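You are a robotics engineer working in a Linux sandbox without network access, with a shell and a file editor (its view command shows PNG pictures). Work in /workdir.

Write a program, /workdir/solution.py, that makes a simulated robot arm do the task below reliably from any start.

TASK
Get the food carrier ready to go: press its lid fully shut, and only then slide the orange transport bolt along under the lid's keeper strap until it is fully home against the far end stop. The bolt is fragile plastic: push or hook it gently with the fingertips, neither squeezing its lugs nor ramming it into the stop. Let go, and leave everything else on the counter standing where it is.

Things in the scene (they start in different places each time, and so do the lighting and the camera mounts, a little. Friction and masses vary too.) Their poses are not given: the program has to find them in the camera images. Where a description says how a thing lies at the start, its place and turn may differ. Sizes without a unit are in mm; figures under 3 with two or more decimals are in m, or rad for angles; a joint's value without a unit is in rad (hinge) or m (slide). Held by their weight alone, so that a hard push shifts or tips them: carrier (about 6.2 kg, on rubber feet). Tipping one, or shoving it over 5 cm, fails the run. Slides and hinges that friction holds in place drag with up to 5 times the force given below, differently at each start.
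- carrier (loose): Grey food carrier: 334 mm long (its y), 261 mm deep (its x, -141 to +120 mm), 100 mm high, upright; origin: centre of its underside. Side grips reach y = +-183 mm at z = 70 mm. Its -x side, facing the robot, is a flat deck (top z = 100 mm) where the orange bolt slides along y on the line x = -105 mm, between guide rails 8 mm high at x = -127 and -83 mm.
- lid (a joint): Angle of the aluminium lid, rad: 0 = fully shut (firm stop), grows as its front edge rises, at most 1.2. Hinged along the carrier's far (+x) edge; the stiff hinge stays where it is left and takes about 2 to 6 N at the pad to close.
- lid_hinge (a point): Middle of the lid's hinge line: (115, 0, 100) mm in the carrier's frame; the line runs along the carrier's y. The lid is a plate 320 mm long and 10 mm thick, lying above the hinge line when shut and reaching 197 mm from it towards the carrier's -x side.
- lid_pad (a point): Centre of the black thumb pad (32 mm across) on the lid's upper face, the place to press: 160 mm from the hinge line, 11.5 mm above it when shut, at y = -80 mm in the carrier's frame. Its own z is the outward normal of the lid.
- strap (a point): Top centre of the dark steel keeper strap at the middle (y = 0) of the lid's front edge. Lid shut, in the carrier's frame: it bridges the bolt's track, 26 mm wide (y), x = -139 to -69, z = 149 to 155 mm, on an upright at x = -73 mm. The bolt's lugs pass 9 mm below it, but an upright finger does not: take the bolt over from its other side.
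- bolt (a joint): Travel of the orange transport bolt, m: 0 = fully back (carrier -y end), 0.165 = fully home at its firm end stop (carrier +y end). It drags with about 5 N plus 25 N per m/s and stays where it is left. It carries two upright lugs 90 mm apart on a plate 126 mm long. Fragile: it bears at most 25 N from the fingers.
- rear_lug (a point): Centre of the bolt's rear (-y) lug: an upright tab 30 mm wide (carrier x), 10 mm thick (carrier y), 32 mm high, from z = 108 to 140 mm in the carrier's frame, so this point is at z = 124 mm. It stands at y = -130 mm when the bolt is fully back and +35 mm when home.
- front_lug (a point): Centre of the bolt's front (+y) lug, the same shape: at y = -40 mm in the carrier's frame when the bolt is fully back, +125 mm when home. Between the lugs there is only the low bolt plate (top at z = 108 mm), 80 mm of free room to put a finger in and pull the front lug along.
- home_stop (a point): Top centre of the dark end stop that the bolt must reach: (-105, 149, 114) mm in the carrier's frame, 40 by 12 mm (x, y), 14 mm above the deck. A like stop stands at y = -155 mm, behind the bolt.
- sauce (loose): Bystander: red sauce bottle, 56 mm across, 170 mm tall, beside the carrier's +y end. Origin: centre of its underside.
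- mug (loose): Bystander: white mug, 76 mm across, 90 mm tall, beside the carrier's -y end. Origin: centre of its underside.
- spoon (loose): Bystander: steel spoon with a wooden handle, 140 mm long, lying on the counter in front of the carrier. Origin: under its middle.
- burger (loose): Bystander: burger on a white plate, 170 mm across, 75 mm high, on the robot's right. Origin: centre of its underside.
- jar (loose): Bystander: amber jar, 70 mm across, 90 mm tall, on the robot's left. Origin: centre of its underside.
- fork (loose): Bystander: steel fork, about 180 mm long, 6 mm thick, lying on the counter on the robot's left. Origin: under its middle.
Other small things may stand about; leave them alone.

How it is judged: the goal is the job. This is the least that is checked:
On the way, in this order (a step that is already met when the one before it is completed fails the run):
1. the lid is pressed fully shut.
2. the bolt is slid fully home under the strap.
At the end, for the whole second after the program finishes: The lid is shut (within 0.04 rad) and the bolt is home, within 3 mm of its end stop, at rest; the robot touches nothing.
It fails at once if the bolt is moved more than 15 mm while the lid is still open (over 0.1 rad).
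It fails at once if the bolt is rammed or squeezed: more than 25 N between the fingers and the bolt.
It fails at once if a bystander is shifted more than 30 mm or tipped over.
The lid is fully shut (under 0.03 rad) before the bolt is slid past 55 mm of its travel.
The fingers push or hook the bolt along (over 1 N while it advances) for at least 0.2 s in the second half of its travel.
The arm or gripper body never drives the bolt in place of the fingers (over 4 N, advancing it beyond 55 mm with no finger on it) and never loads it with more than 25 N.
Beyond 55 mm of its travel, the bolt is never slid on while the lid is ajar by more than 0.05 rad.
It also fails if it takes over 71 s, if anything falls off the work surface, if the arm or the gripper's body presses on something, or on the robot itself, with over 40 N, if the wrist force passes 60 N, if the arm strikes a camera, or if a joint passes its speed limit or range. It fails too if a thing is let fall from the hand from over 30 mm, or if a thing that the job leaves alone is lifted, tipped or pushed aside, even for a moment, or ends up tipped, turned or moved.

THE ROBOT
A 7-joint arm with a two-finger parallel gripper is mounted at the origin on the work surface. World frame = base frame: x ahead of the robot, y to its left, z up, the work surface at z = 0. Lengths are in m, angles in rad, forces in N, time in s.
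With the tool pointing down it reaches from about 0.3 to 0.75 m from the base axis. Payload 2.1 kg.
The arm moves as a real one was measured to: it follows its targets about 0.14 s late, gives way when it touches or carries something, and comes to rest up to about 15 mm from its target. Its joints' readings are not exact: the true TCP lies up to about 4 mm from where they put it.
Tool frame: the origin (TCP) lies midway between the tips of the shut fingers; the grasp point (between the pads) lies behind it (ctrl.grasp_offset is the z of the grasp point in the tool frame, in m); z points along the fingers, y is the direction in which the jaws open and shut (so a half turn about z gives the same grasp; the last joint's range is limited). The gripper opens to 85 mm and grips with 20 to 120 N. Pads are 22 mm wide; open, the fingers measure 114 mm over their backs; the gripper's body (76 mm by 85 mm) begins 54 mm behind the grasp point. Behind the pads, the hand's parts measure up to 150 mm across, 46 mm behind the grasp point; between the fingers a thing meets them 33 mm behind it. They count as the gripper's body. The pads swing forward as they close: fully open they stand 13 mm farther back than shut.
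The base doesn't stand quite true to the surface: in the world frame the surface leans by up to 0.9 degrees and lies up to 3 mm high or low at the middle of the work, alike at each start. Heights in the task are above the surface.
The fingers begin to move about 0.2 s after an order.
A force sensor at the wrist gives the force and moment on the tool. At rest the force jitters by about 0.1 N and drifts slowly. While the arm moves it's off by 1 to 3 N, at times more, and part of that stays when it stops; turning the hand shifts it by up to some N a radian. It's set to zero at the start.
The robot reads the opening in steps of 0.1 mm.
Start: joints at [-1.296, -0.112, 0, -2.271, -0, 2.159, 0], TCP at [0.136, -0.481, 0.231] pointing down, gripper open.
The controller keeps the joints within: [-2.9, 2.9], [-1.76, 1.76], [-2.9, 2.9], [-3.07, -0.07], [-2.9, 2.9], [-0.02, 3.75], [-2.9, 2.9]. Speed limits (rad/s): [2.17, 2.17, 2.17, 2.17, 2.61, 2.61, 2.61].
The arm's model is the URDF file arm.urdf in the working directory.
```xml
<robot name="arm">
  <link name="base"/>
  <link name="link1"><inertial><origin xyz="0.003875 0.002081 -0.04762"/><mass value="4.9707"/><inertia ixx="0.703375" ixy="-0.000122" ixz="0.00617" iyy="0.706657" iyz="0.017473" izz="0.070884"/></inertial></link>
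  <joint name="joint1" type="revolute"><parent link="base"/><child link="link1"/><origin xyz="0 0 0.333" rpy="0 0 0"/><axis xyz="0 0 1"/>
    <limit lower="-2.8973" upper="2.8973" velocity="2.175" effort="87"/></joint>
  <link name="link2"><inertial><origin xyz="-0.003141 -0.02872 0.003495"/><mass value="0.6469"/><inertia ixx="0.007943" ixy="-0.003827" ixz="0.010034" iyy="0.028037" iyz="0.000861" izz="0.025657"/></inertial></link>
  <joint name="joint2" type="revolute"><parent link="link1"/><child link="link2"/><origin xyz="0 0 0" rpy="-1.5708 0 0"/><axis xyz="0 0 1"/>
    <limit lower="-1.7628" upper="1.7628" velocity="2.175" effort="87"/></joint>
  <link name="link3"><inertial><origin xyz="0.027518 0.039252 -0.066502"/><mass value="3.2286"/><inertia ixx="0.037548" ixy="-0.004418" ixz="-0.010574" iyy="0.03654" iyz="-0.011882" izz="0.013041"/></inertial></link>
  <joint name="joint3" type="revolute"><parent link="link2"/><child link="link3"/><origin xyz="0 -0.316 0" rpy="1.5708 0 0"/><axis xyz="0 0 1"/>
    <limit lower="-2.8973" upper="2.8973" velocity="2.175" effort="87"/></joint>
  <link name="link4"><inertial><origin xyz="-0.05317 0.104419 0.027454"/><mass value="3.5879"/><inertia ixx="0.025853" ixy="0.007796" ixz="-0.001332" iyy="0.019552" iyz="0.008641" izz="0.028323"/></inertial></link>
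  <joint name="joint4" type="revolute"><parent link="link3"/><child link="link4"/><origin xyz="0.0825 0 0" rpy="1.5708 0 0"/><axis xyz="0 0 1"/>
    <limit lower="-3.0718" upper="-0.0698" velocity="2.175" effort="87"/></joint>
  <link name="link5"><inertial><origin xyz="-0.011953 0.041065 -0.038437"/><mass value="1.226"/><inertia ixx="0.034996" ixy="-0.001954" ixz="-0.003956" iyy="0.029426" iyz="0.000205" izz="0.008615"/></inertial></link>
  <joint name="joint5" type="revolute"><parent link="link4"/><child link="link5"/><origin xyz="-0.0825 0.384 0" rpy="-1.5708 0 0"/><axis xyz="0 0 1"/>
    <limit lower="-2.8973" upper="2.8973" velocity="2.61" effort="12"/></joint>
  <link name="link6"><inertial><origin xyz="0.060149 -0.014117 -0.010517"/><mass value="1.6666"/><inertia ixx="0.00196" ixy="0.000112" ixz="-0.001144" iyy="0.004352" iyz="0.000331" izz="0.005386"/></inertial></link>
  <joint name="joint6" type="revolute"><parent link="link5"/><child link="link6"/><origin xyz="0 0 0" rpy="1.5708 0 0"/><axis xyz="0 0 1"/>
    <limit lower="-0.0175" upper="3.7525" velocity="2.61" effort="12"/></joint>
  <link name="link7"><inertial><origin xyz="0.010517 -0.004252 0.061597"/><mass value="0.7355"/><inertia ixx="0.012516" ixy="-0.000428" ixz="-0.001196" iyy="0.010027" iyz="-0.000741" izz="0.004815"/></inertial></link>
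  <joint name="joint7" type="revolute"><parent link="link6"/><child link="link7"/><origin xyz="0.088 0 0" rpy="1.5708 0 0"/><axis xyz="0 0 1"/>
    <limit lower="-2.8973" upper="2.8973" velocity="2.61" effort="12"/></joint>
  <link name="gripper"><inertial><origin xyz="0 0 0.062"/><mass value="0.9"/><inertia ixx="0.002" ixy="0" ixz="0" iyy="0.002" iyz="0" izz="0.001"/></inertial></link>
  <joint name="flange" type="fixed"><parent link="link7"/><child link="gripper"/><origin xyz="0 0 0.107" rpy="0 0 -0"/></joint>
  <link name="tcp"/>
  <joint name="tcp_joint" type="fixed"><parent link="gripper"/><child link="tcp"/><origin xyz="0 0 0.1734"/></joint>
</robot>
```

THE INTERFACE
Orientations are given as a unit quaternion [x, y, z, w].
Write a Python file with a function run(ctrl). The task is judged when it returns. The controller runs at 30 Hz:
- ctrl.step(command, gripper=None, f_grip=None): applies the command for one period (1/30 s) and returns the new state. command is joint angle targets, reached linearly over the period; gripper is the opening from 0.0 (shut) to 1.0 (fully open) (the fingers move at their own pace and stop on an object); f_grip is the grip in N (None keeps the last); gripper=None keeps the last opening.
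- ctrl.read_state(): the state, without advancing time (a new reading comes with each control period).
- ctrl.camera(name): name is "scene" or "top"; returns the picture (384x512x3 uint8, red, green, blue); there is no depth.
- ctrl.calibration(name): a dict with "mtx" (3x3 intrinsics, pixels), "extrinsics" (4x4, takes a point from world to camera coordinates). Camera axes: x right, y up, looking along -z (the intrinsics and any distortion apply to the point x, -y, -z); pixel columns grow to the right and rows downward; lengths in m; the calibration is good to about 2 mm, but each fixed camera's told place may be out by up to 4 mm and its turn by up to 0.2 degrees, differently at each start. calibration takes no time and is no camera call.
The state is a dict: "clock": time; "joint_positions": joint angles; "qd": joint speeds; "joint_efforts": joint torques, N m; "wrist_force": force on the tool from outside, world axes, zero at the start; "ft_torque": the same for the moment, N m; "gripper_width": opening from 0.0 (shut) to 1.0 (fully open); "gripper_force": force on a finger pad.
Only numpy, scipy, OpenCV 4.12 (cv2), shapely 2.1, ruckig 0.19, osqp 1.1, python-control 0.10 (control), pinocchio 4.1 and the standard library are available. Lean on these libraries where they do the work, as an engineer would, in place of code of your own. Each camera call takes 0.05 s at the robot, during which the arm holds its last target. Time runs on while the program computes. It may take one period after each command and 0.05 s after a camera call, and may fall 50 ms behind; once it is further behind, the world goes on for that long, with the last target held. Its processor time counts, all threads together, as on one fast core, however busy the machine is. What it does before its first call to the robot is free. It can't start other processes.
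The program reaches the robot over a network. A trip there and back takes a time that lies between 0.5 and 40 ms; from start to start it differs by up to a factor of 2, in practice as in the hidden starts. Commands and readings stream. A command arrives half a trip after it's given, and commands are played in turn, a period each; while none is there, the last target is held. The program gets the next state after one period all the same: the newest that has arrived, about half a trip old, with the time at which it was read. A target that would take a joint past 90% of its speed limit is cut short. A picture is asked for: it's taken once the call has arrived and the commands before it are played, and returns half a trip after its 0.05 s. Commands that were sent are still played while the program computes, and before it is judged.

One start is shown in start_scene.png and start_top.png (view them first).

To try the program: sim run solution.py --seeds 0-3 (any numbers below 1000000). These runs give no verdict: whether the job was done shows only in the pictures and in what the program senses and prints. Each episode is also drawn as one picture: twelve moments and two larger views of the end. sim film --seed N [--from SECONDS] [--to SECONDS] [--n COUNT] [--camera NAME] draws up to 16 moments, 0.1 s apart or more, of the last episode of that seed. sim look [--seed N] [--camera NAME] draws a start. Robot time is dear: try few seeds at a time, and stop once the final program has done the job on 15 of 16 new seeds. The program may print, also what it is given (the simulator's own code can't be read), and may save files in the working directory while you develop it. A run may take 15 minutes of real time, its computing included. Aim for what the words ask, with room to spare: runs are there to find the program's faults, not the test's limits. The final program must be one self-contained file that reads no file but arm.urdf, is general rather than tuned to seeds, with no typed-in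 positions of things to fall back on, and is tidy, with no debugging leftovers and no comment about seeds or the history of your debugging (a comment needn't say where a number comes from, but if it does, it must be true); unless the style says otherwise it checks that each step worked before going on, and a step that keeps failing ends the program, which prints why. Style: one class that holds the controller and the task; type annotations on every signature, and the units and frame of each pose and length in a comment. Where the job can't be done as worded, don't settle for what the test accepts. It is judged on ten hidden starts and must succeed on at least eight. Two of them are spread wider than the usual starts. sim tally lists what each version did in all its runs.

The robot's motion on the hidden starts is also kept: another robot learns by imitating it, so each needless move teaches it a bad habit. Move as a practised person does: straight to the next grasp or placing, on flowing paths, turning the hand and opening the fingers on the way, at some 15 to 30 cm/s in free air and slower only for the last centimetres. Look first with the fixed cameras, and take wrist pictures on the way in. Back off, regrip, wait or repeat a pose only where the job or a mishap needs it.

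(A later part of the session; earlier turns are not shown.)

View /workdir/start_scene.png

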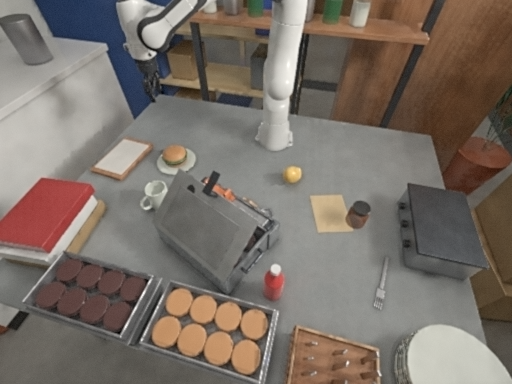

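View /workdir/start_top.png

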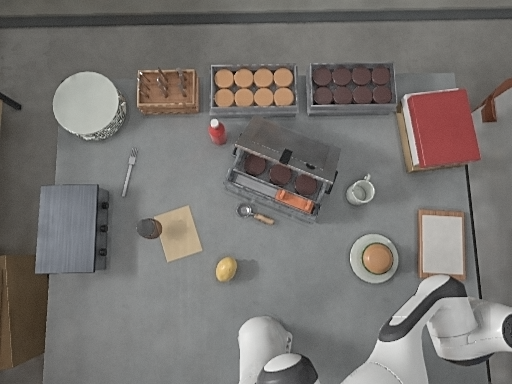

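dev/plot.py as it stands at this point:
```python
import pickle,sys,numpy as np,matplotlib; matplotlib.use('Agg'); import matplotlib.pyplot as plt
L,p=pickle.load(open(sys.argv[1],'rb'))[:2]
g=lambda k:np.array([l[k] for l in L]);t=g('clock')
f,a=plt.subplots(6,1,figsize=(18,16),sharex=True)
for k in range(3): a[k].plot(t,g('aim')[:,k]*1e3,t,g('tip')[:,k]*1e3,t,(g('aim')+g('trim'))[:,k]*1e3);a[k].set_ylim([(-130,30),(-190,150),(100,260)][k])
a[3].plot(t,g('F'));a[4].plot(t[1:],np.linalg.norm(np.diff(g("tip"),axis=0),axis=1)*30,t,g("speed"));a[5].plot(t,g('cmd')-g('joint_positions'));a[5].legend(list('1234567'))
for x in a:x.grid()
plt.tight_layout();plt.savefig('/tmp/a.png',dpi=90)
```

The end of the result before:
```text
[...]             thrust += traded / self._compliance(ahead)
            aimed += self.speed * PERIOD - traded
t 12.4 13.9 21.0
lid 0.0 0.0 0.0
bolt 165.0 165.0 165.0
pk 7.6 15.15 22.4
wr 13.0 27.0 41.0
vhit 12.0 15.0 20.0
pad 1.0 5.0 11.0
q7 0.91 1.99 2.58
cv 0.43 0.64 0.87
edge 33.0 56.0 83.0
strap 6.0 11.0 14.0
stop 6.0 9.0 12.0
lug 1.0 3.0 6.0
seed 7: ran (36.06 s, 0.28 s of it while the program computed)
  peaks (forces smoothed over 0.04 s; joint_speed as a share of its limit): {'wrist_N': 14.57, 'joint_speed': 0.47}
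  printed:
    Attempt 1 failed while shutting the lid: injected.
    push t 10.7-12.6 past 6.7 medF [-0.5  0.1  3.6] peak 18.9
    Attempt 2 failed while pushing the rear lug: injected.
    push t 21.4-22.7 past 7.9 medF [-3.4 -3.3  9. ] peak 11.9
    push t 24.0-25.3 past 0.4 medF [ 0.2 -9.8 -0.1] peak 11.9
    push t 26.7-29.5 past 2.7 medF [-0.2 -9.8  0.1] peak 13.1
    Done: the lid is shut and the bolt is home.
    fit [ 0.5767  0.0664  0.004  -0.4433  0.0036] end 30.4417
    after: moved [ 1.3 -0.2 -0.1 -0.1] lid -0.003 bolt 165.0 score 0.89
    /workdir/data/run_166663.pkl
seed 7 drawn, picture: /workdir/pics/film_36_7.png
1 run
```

```bash
cd /workdir; sim run solution.py --seeds 100-107 | tee /tmp/r1 | grep -v -e printed
```

```text
seed 100: ran (15.72 s, 0.24 s of it while the program computed)
  peaks (forces smoothed over 0.04 s; joint_speed as a share of its limit): {'wrist_N': 15.88, 'joint_speed': 0.29}
    Done: the lid is shut and the bolt is home.
seed 101: ran (14.42 s, 0.23 s of it while the program computed)
  peaks (forces smoothed over 0.04 s; joint_speed as a share of its limit): {'wrist_N': 16.27, 'joint_speed': 0.4}
    Done: the lid is shut and the bolt is home.
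seed 102: ran (15.57 s, 0.24 s of it while the program computed)
  peaks (forces smoothed over 0.04 s; joint_speed as a share of its limit): {'wrist_N': 16.24, 'joint_speed': 0.3}
    Done: the lid is shut and the bolt is home.
seed 103: ran (15.12 s, 0.23 s of it while the program computed)
  peaks (forces smoothed over 0.04 s; joint_speed as a share of its limit): {'wrist_N': 12.98, 'joint_speed': 0.34}
    Done: the lid is shut and the bolt is home.
seed 104: ran (14.87 s, 0.23 s of it while the program computed)
  peaks (forces smoothed over 0.04 s; joint_speed as a share of its limit): {'wrist_N': 13.07, 'joint_speed': 0.29}
    Done: the lid is shut and the bolt is home.
seed 105: ran (15.02 s, 0.25 s of it while the program computed)
  peaks (forces smoothed over 0.04 s; joint_speed as a share of its limit): {'wrist_N': 15.81, 'joint_speed': 0.35}
    Done: the lid is shut and the bolt is home.
seed 106: ran (15.82 s, 0.24 s of it while the program computed)
  peaks (forces smoothed over 0.04 s; joint_speed as a share of its limit): {'wrist_N': 15.89, 'joint_speed': 0.36}
    Done: the lid is shut and the bolt is home.
seed 107: ran (15.07 s, 0.23 s of it while the program computed)
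  peaks (forces smoothed over 0.04 s; joint_speed as a share of its limit): {'wrist_N': 15.53, 'joint_speed': 0.3}
    Done: the lid is shut and the bolt is home.
seed 100 drawn, picture: /workdir/pics/film_44_100.png
seed 101 drawn, picture: /workdir/pics/film_44_101.png
seed 102 drawn, picture: /workdir/pics/film_44_102.png
seed 103 drawn, picture: /workdir/pics/film_44_103.png
seed 104 drawn, picture: /workdir/pics/film_44_104.png
seed 105 drawn, picture: /workdir/pics/film_44_105.png
seed 106 drawn, picture: /workdir/pics/film_44_106.png
seed 107 drawn, picture: /workdir/pics/film_44_107.png
8 run
```

```bash
cd /workdir; sim run solution.py --seeds 108-115 | tee /tmp/r2 | grep -v -e printed -e drawn; python - <<'E'
import cv2,re,numpy as np
fs=re.findall(r'picture: (\S+)',open('/tmp/r1').read()+open('/tmp/r2').read())
o=[cv2.resize(cv2.imread(f)[825:1025,710:1030],None,fx=1.7,fy=1.7,interpolation=cv2.INTER_CUBIC) for f in fs]
cv2.imwrite('/tmp/a.png',np.vstack([np.hstack(o[i*4:i*4+4]) for i in range(4)]))
E
sim tally solution.py
```

View /tmp/a.png

```text
seed 108: ran (15.02 s, 0.22 s of it while the program computed)
  peaks (forces smoothed over 0.04 s; joint_speed as a share of its limit): {'wrist_N': 15.93, 'joint_speed': 0.42}
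    Done: the lid is shut and the bolt is home.
seed 109: ran (15.37 s, 0.23 s of it while the program computed)
  peaks (forces smoothed over 0.04 s; joint_speed as a share of its limit): {'wrist_N': 13.48, 'joint_speed': 0.3}
    Done: the lid is shut and the bolt is home.
seed 110: ran (14.74 s, 0.24 s of it while the program computed)
  peaks (forces smoothed over 0.04 s; joint_speed as a share of its limit): {'wrist_N': 15.81, 'joint_speed': 0.32}
    Done: the lid is shut and the bolt is home.
seed 111: ran (14.8 s, 0.22 s of it while the program computed)
  peaks (forces smoothed over 0.04 s; joint_speed as a share of its limit): {'wrist_N': 16.24, 'joint_speed': 0.42}
    Done: the lid is shut and the bolt is home.
seed 112: ran (15.09 s, 0.25 s of it while the program computed)
  peaks (forces smoothed over 0.04 s; joint_speed as a share of its limit): {'wrist_N': 13.94, 'joint_speed': 0.41}
    Done: the lid is shut and the bolt is home.
seed 113: ran (14.46 s, 0.47 s of it while the program computed)
  peaks (forces smoothed over 0.04 s; joint_speed as a share of its limit): {'wrist_N': 15.83, 'joint_speed': 0.41}
    Done: the lid is shut and the bolt is home.
seed 114: ran (14.73 s, 0.23 s of it while the program computed)
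  peaks (forces smoothed over 0.04 s; joint_speed as a share of its limit): {'wrist_N': 13.28, 'joint_speed': 0.32}
    Done: the lid is shut and the bolt is home.
seed 115: ran (15.15 s, 0.24 s of it while the program computed)
  peaks (forces smoothed over 0.04 s; joint_speed as a share of its limit): {'wrist_N': 13.7, 'joint_speed': 0.33}
    Done: the lid is shut and the bolt is home.
8 run
version 1, dev/capture.py: 2 runs, on seeds 0-1; peak wrist force 0 N, highest fall 0 mm, largest shift of a thing to be left alone 0 mm
version 2, dev/capture.py: 20 runs, on seeds 0-19; peak wrist force 0 N, highest fall 0 mm, largest shift of a thing to be left alone 0 mm
version 3, dev/exp.py: 2 runs, on seeds 0-1; peak wrist force 60 N, highest fall 0 mm, largest shift of a thing to be left alone 0 mm
version 4, dev/exp.py: 1 runs, on seeds 0; peak wrist force 44 N, highest fall 0 mm, largest shift of a thing to be left alone 0 mm
version 5, dev/logged.py: 4 runs, on seeds 0-3; peak wrist force 18 N, highest fall 0 mm, largest shift of a thing to be left alone 0 mm
version 6, dev/logged.py: 6 runs, on seeds 0,4,10,13,15,18; peak wrist force 16 N, highest fall 0 mm, largest shift of a thing to be left alone 0 mm
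version 7, dev/mishap.py: 1 runs, on seeds 7; peak wrist force 15 N, highest fall 0 mm, largest shift of a thing to be left alone 0 mm
version 8, solution.py as it stands: 16 runs, on seeds 100-115; peak wrist force 16 N, highest fall 0 mm, largest shift of a thing to be left alone 0 mm
```

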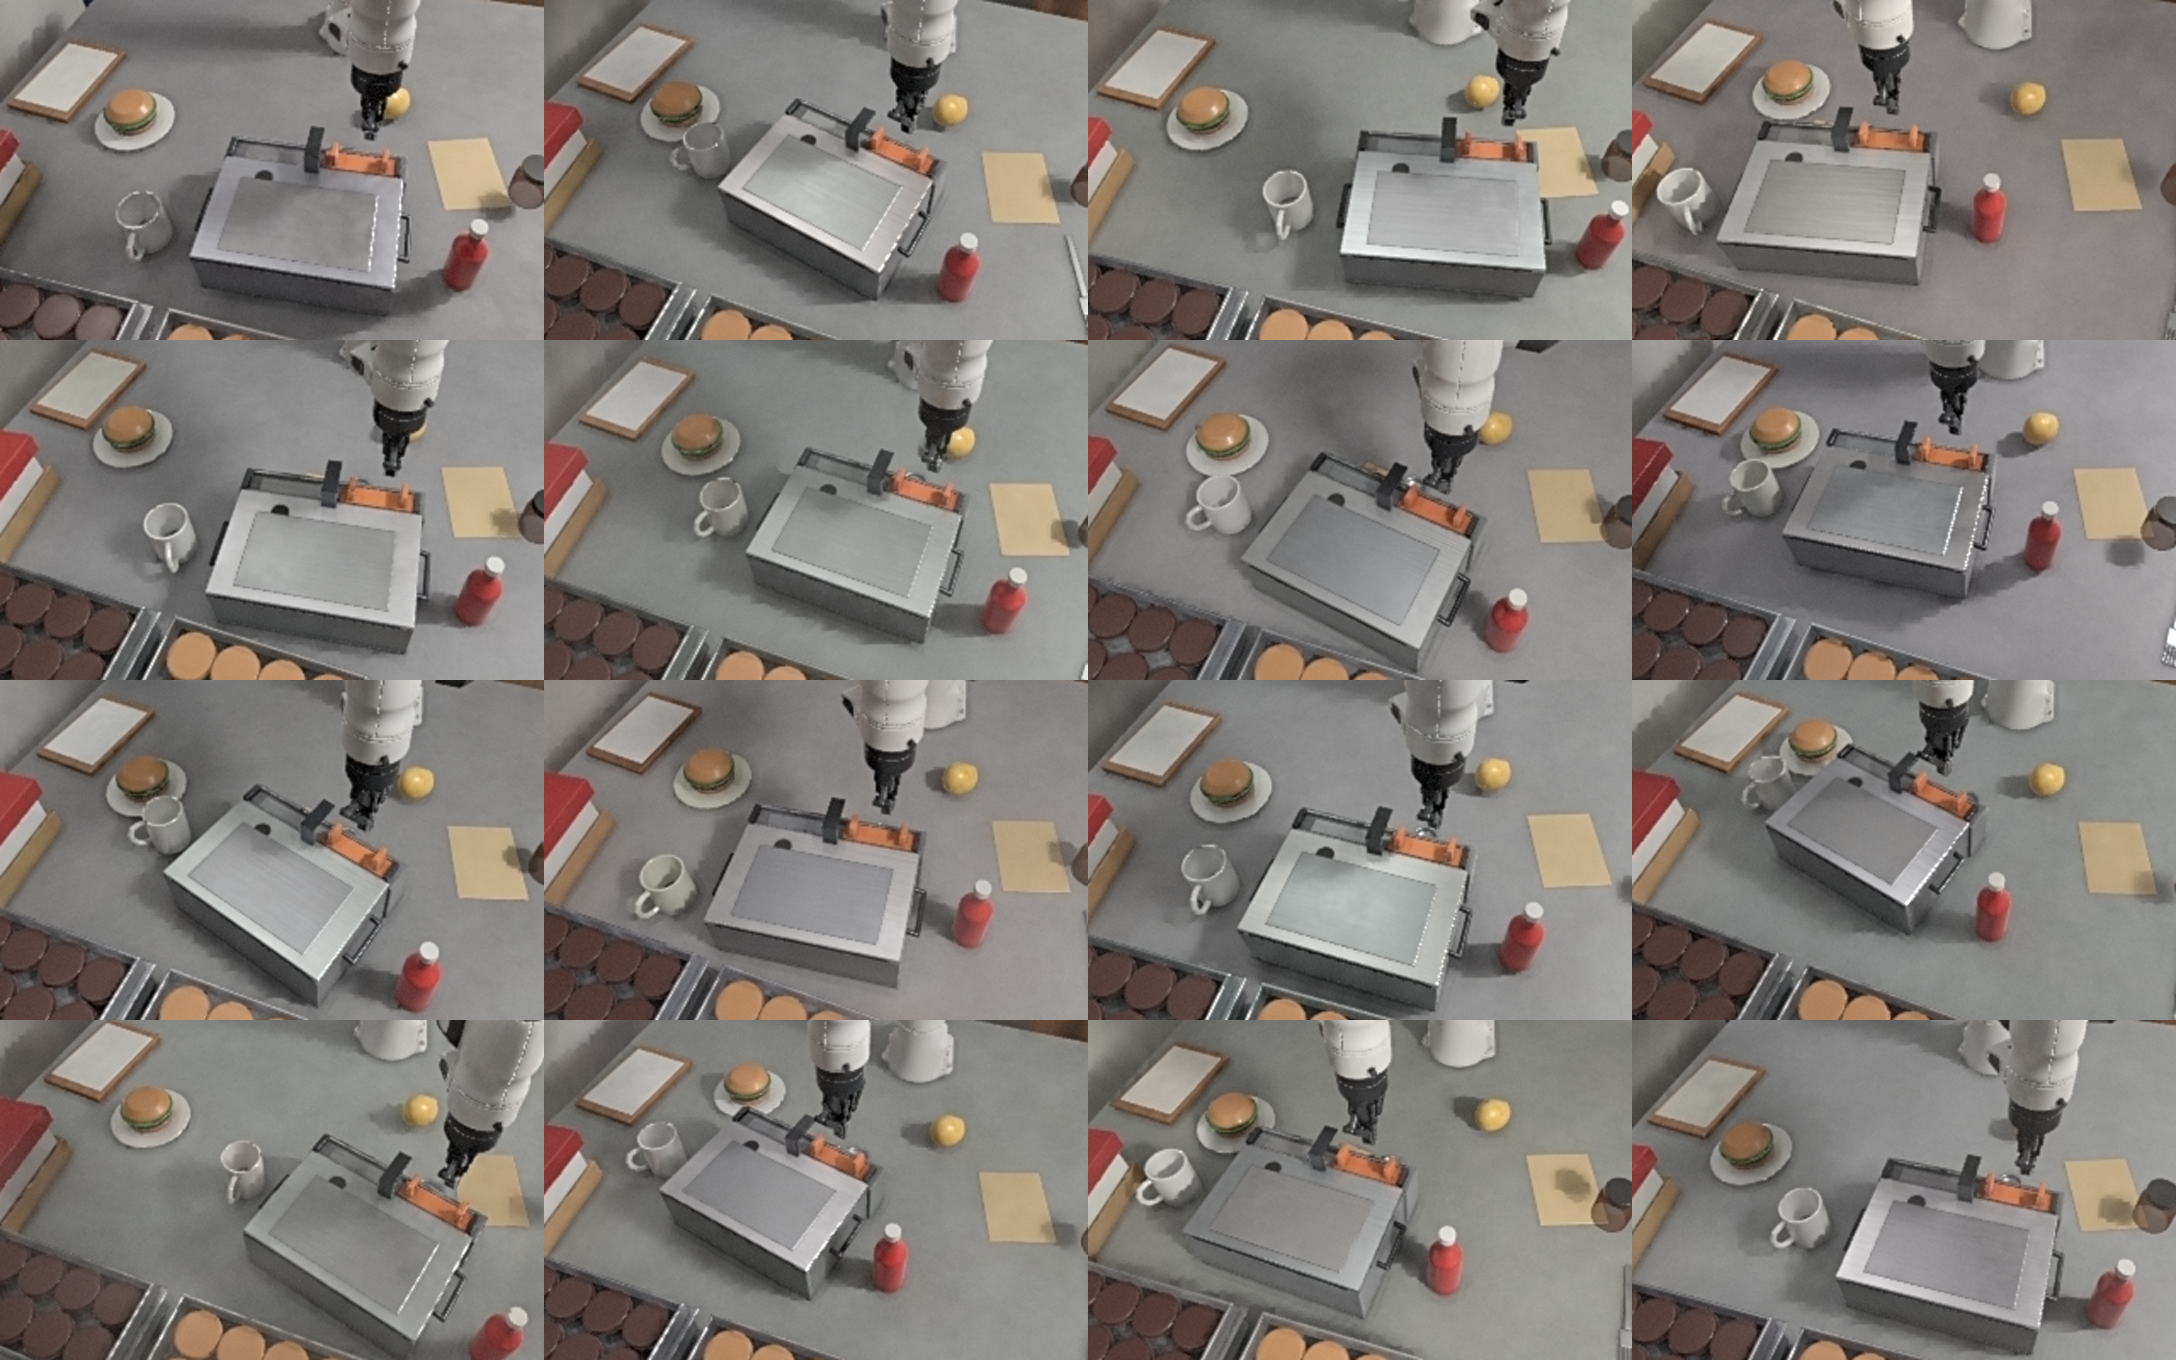

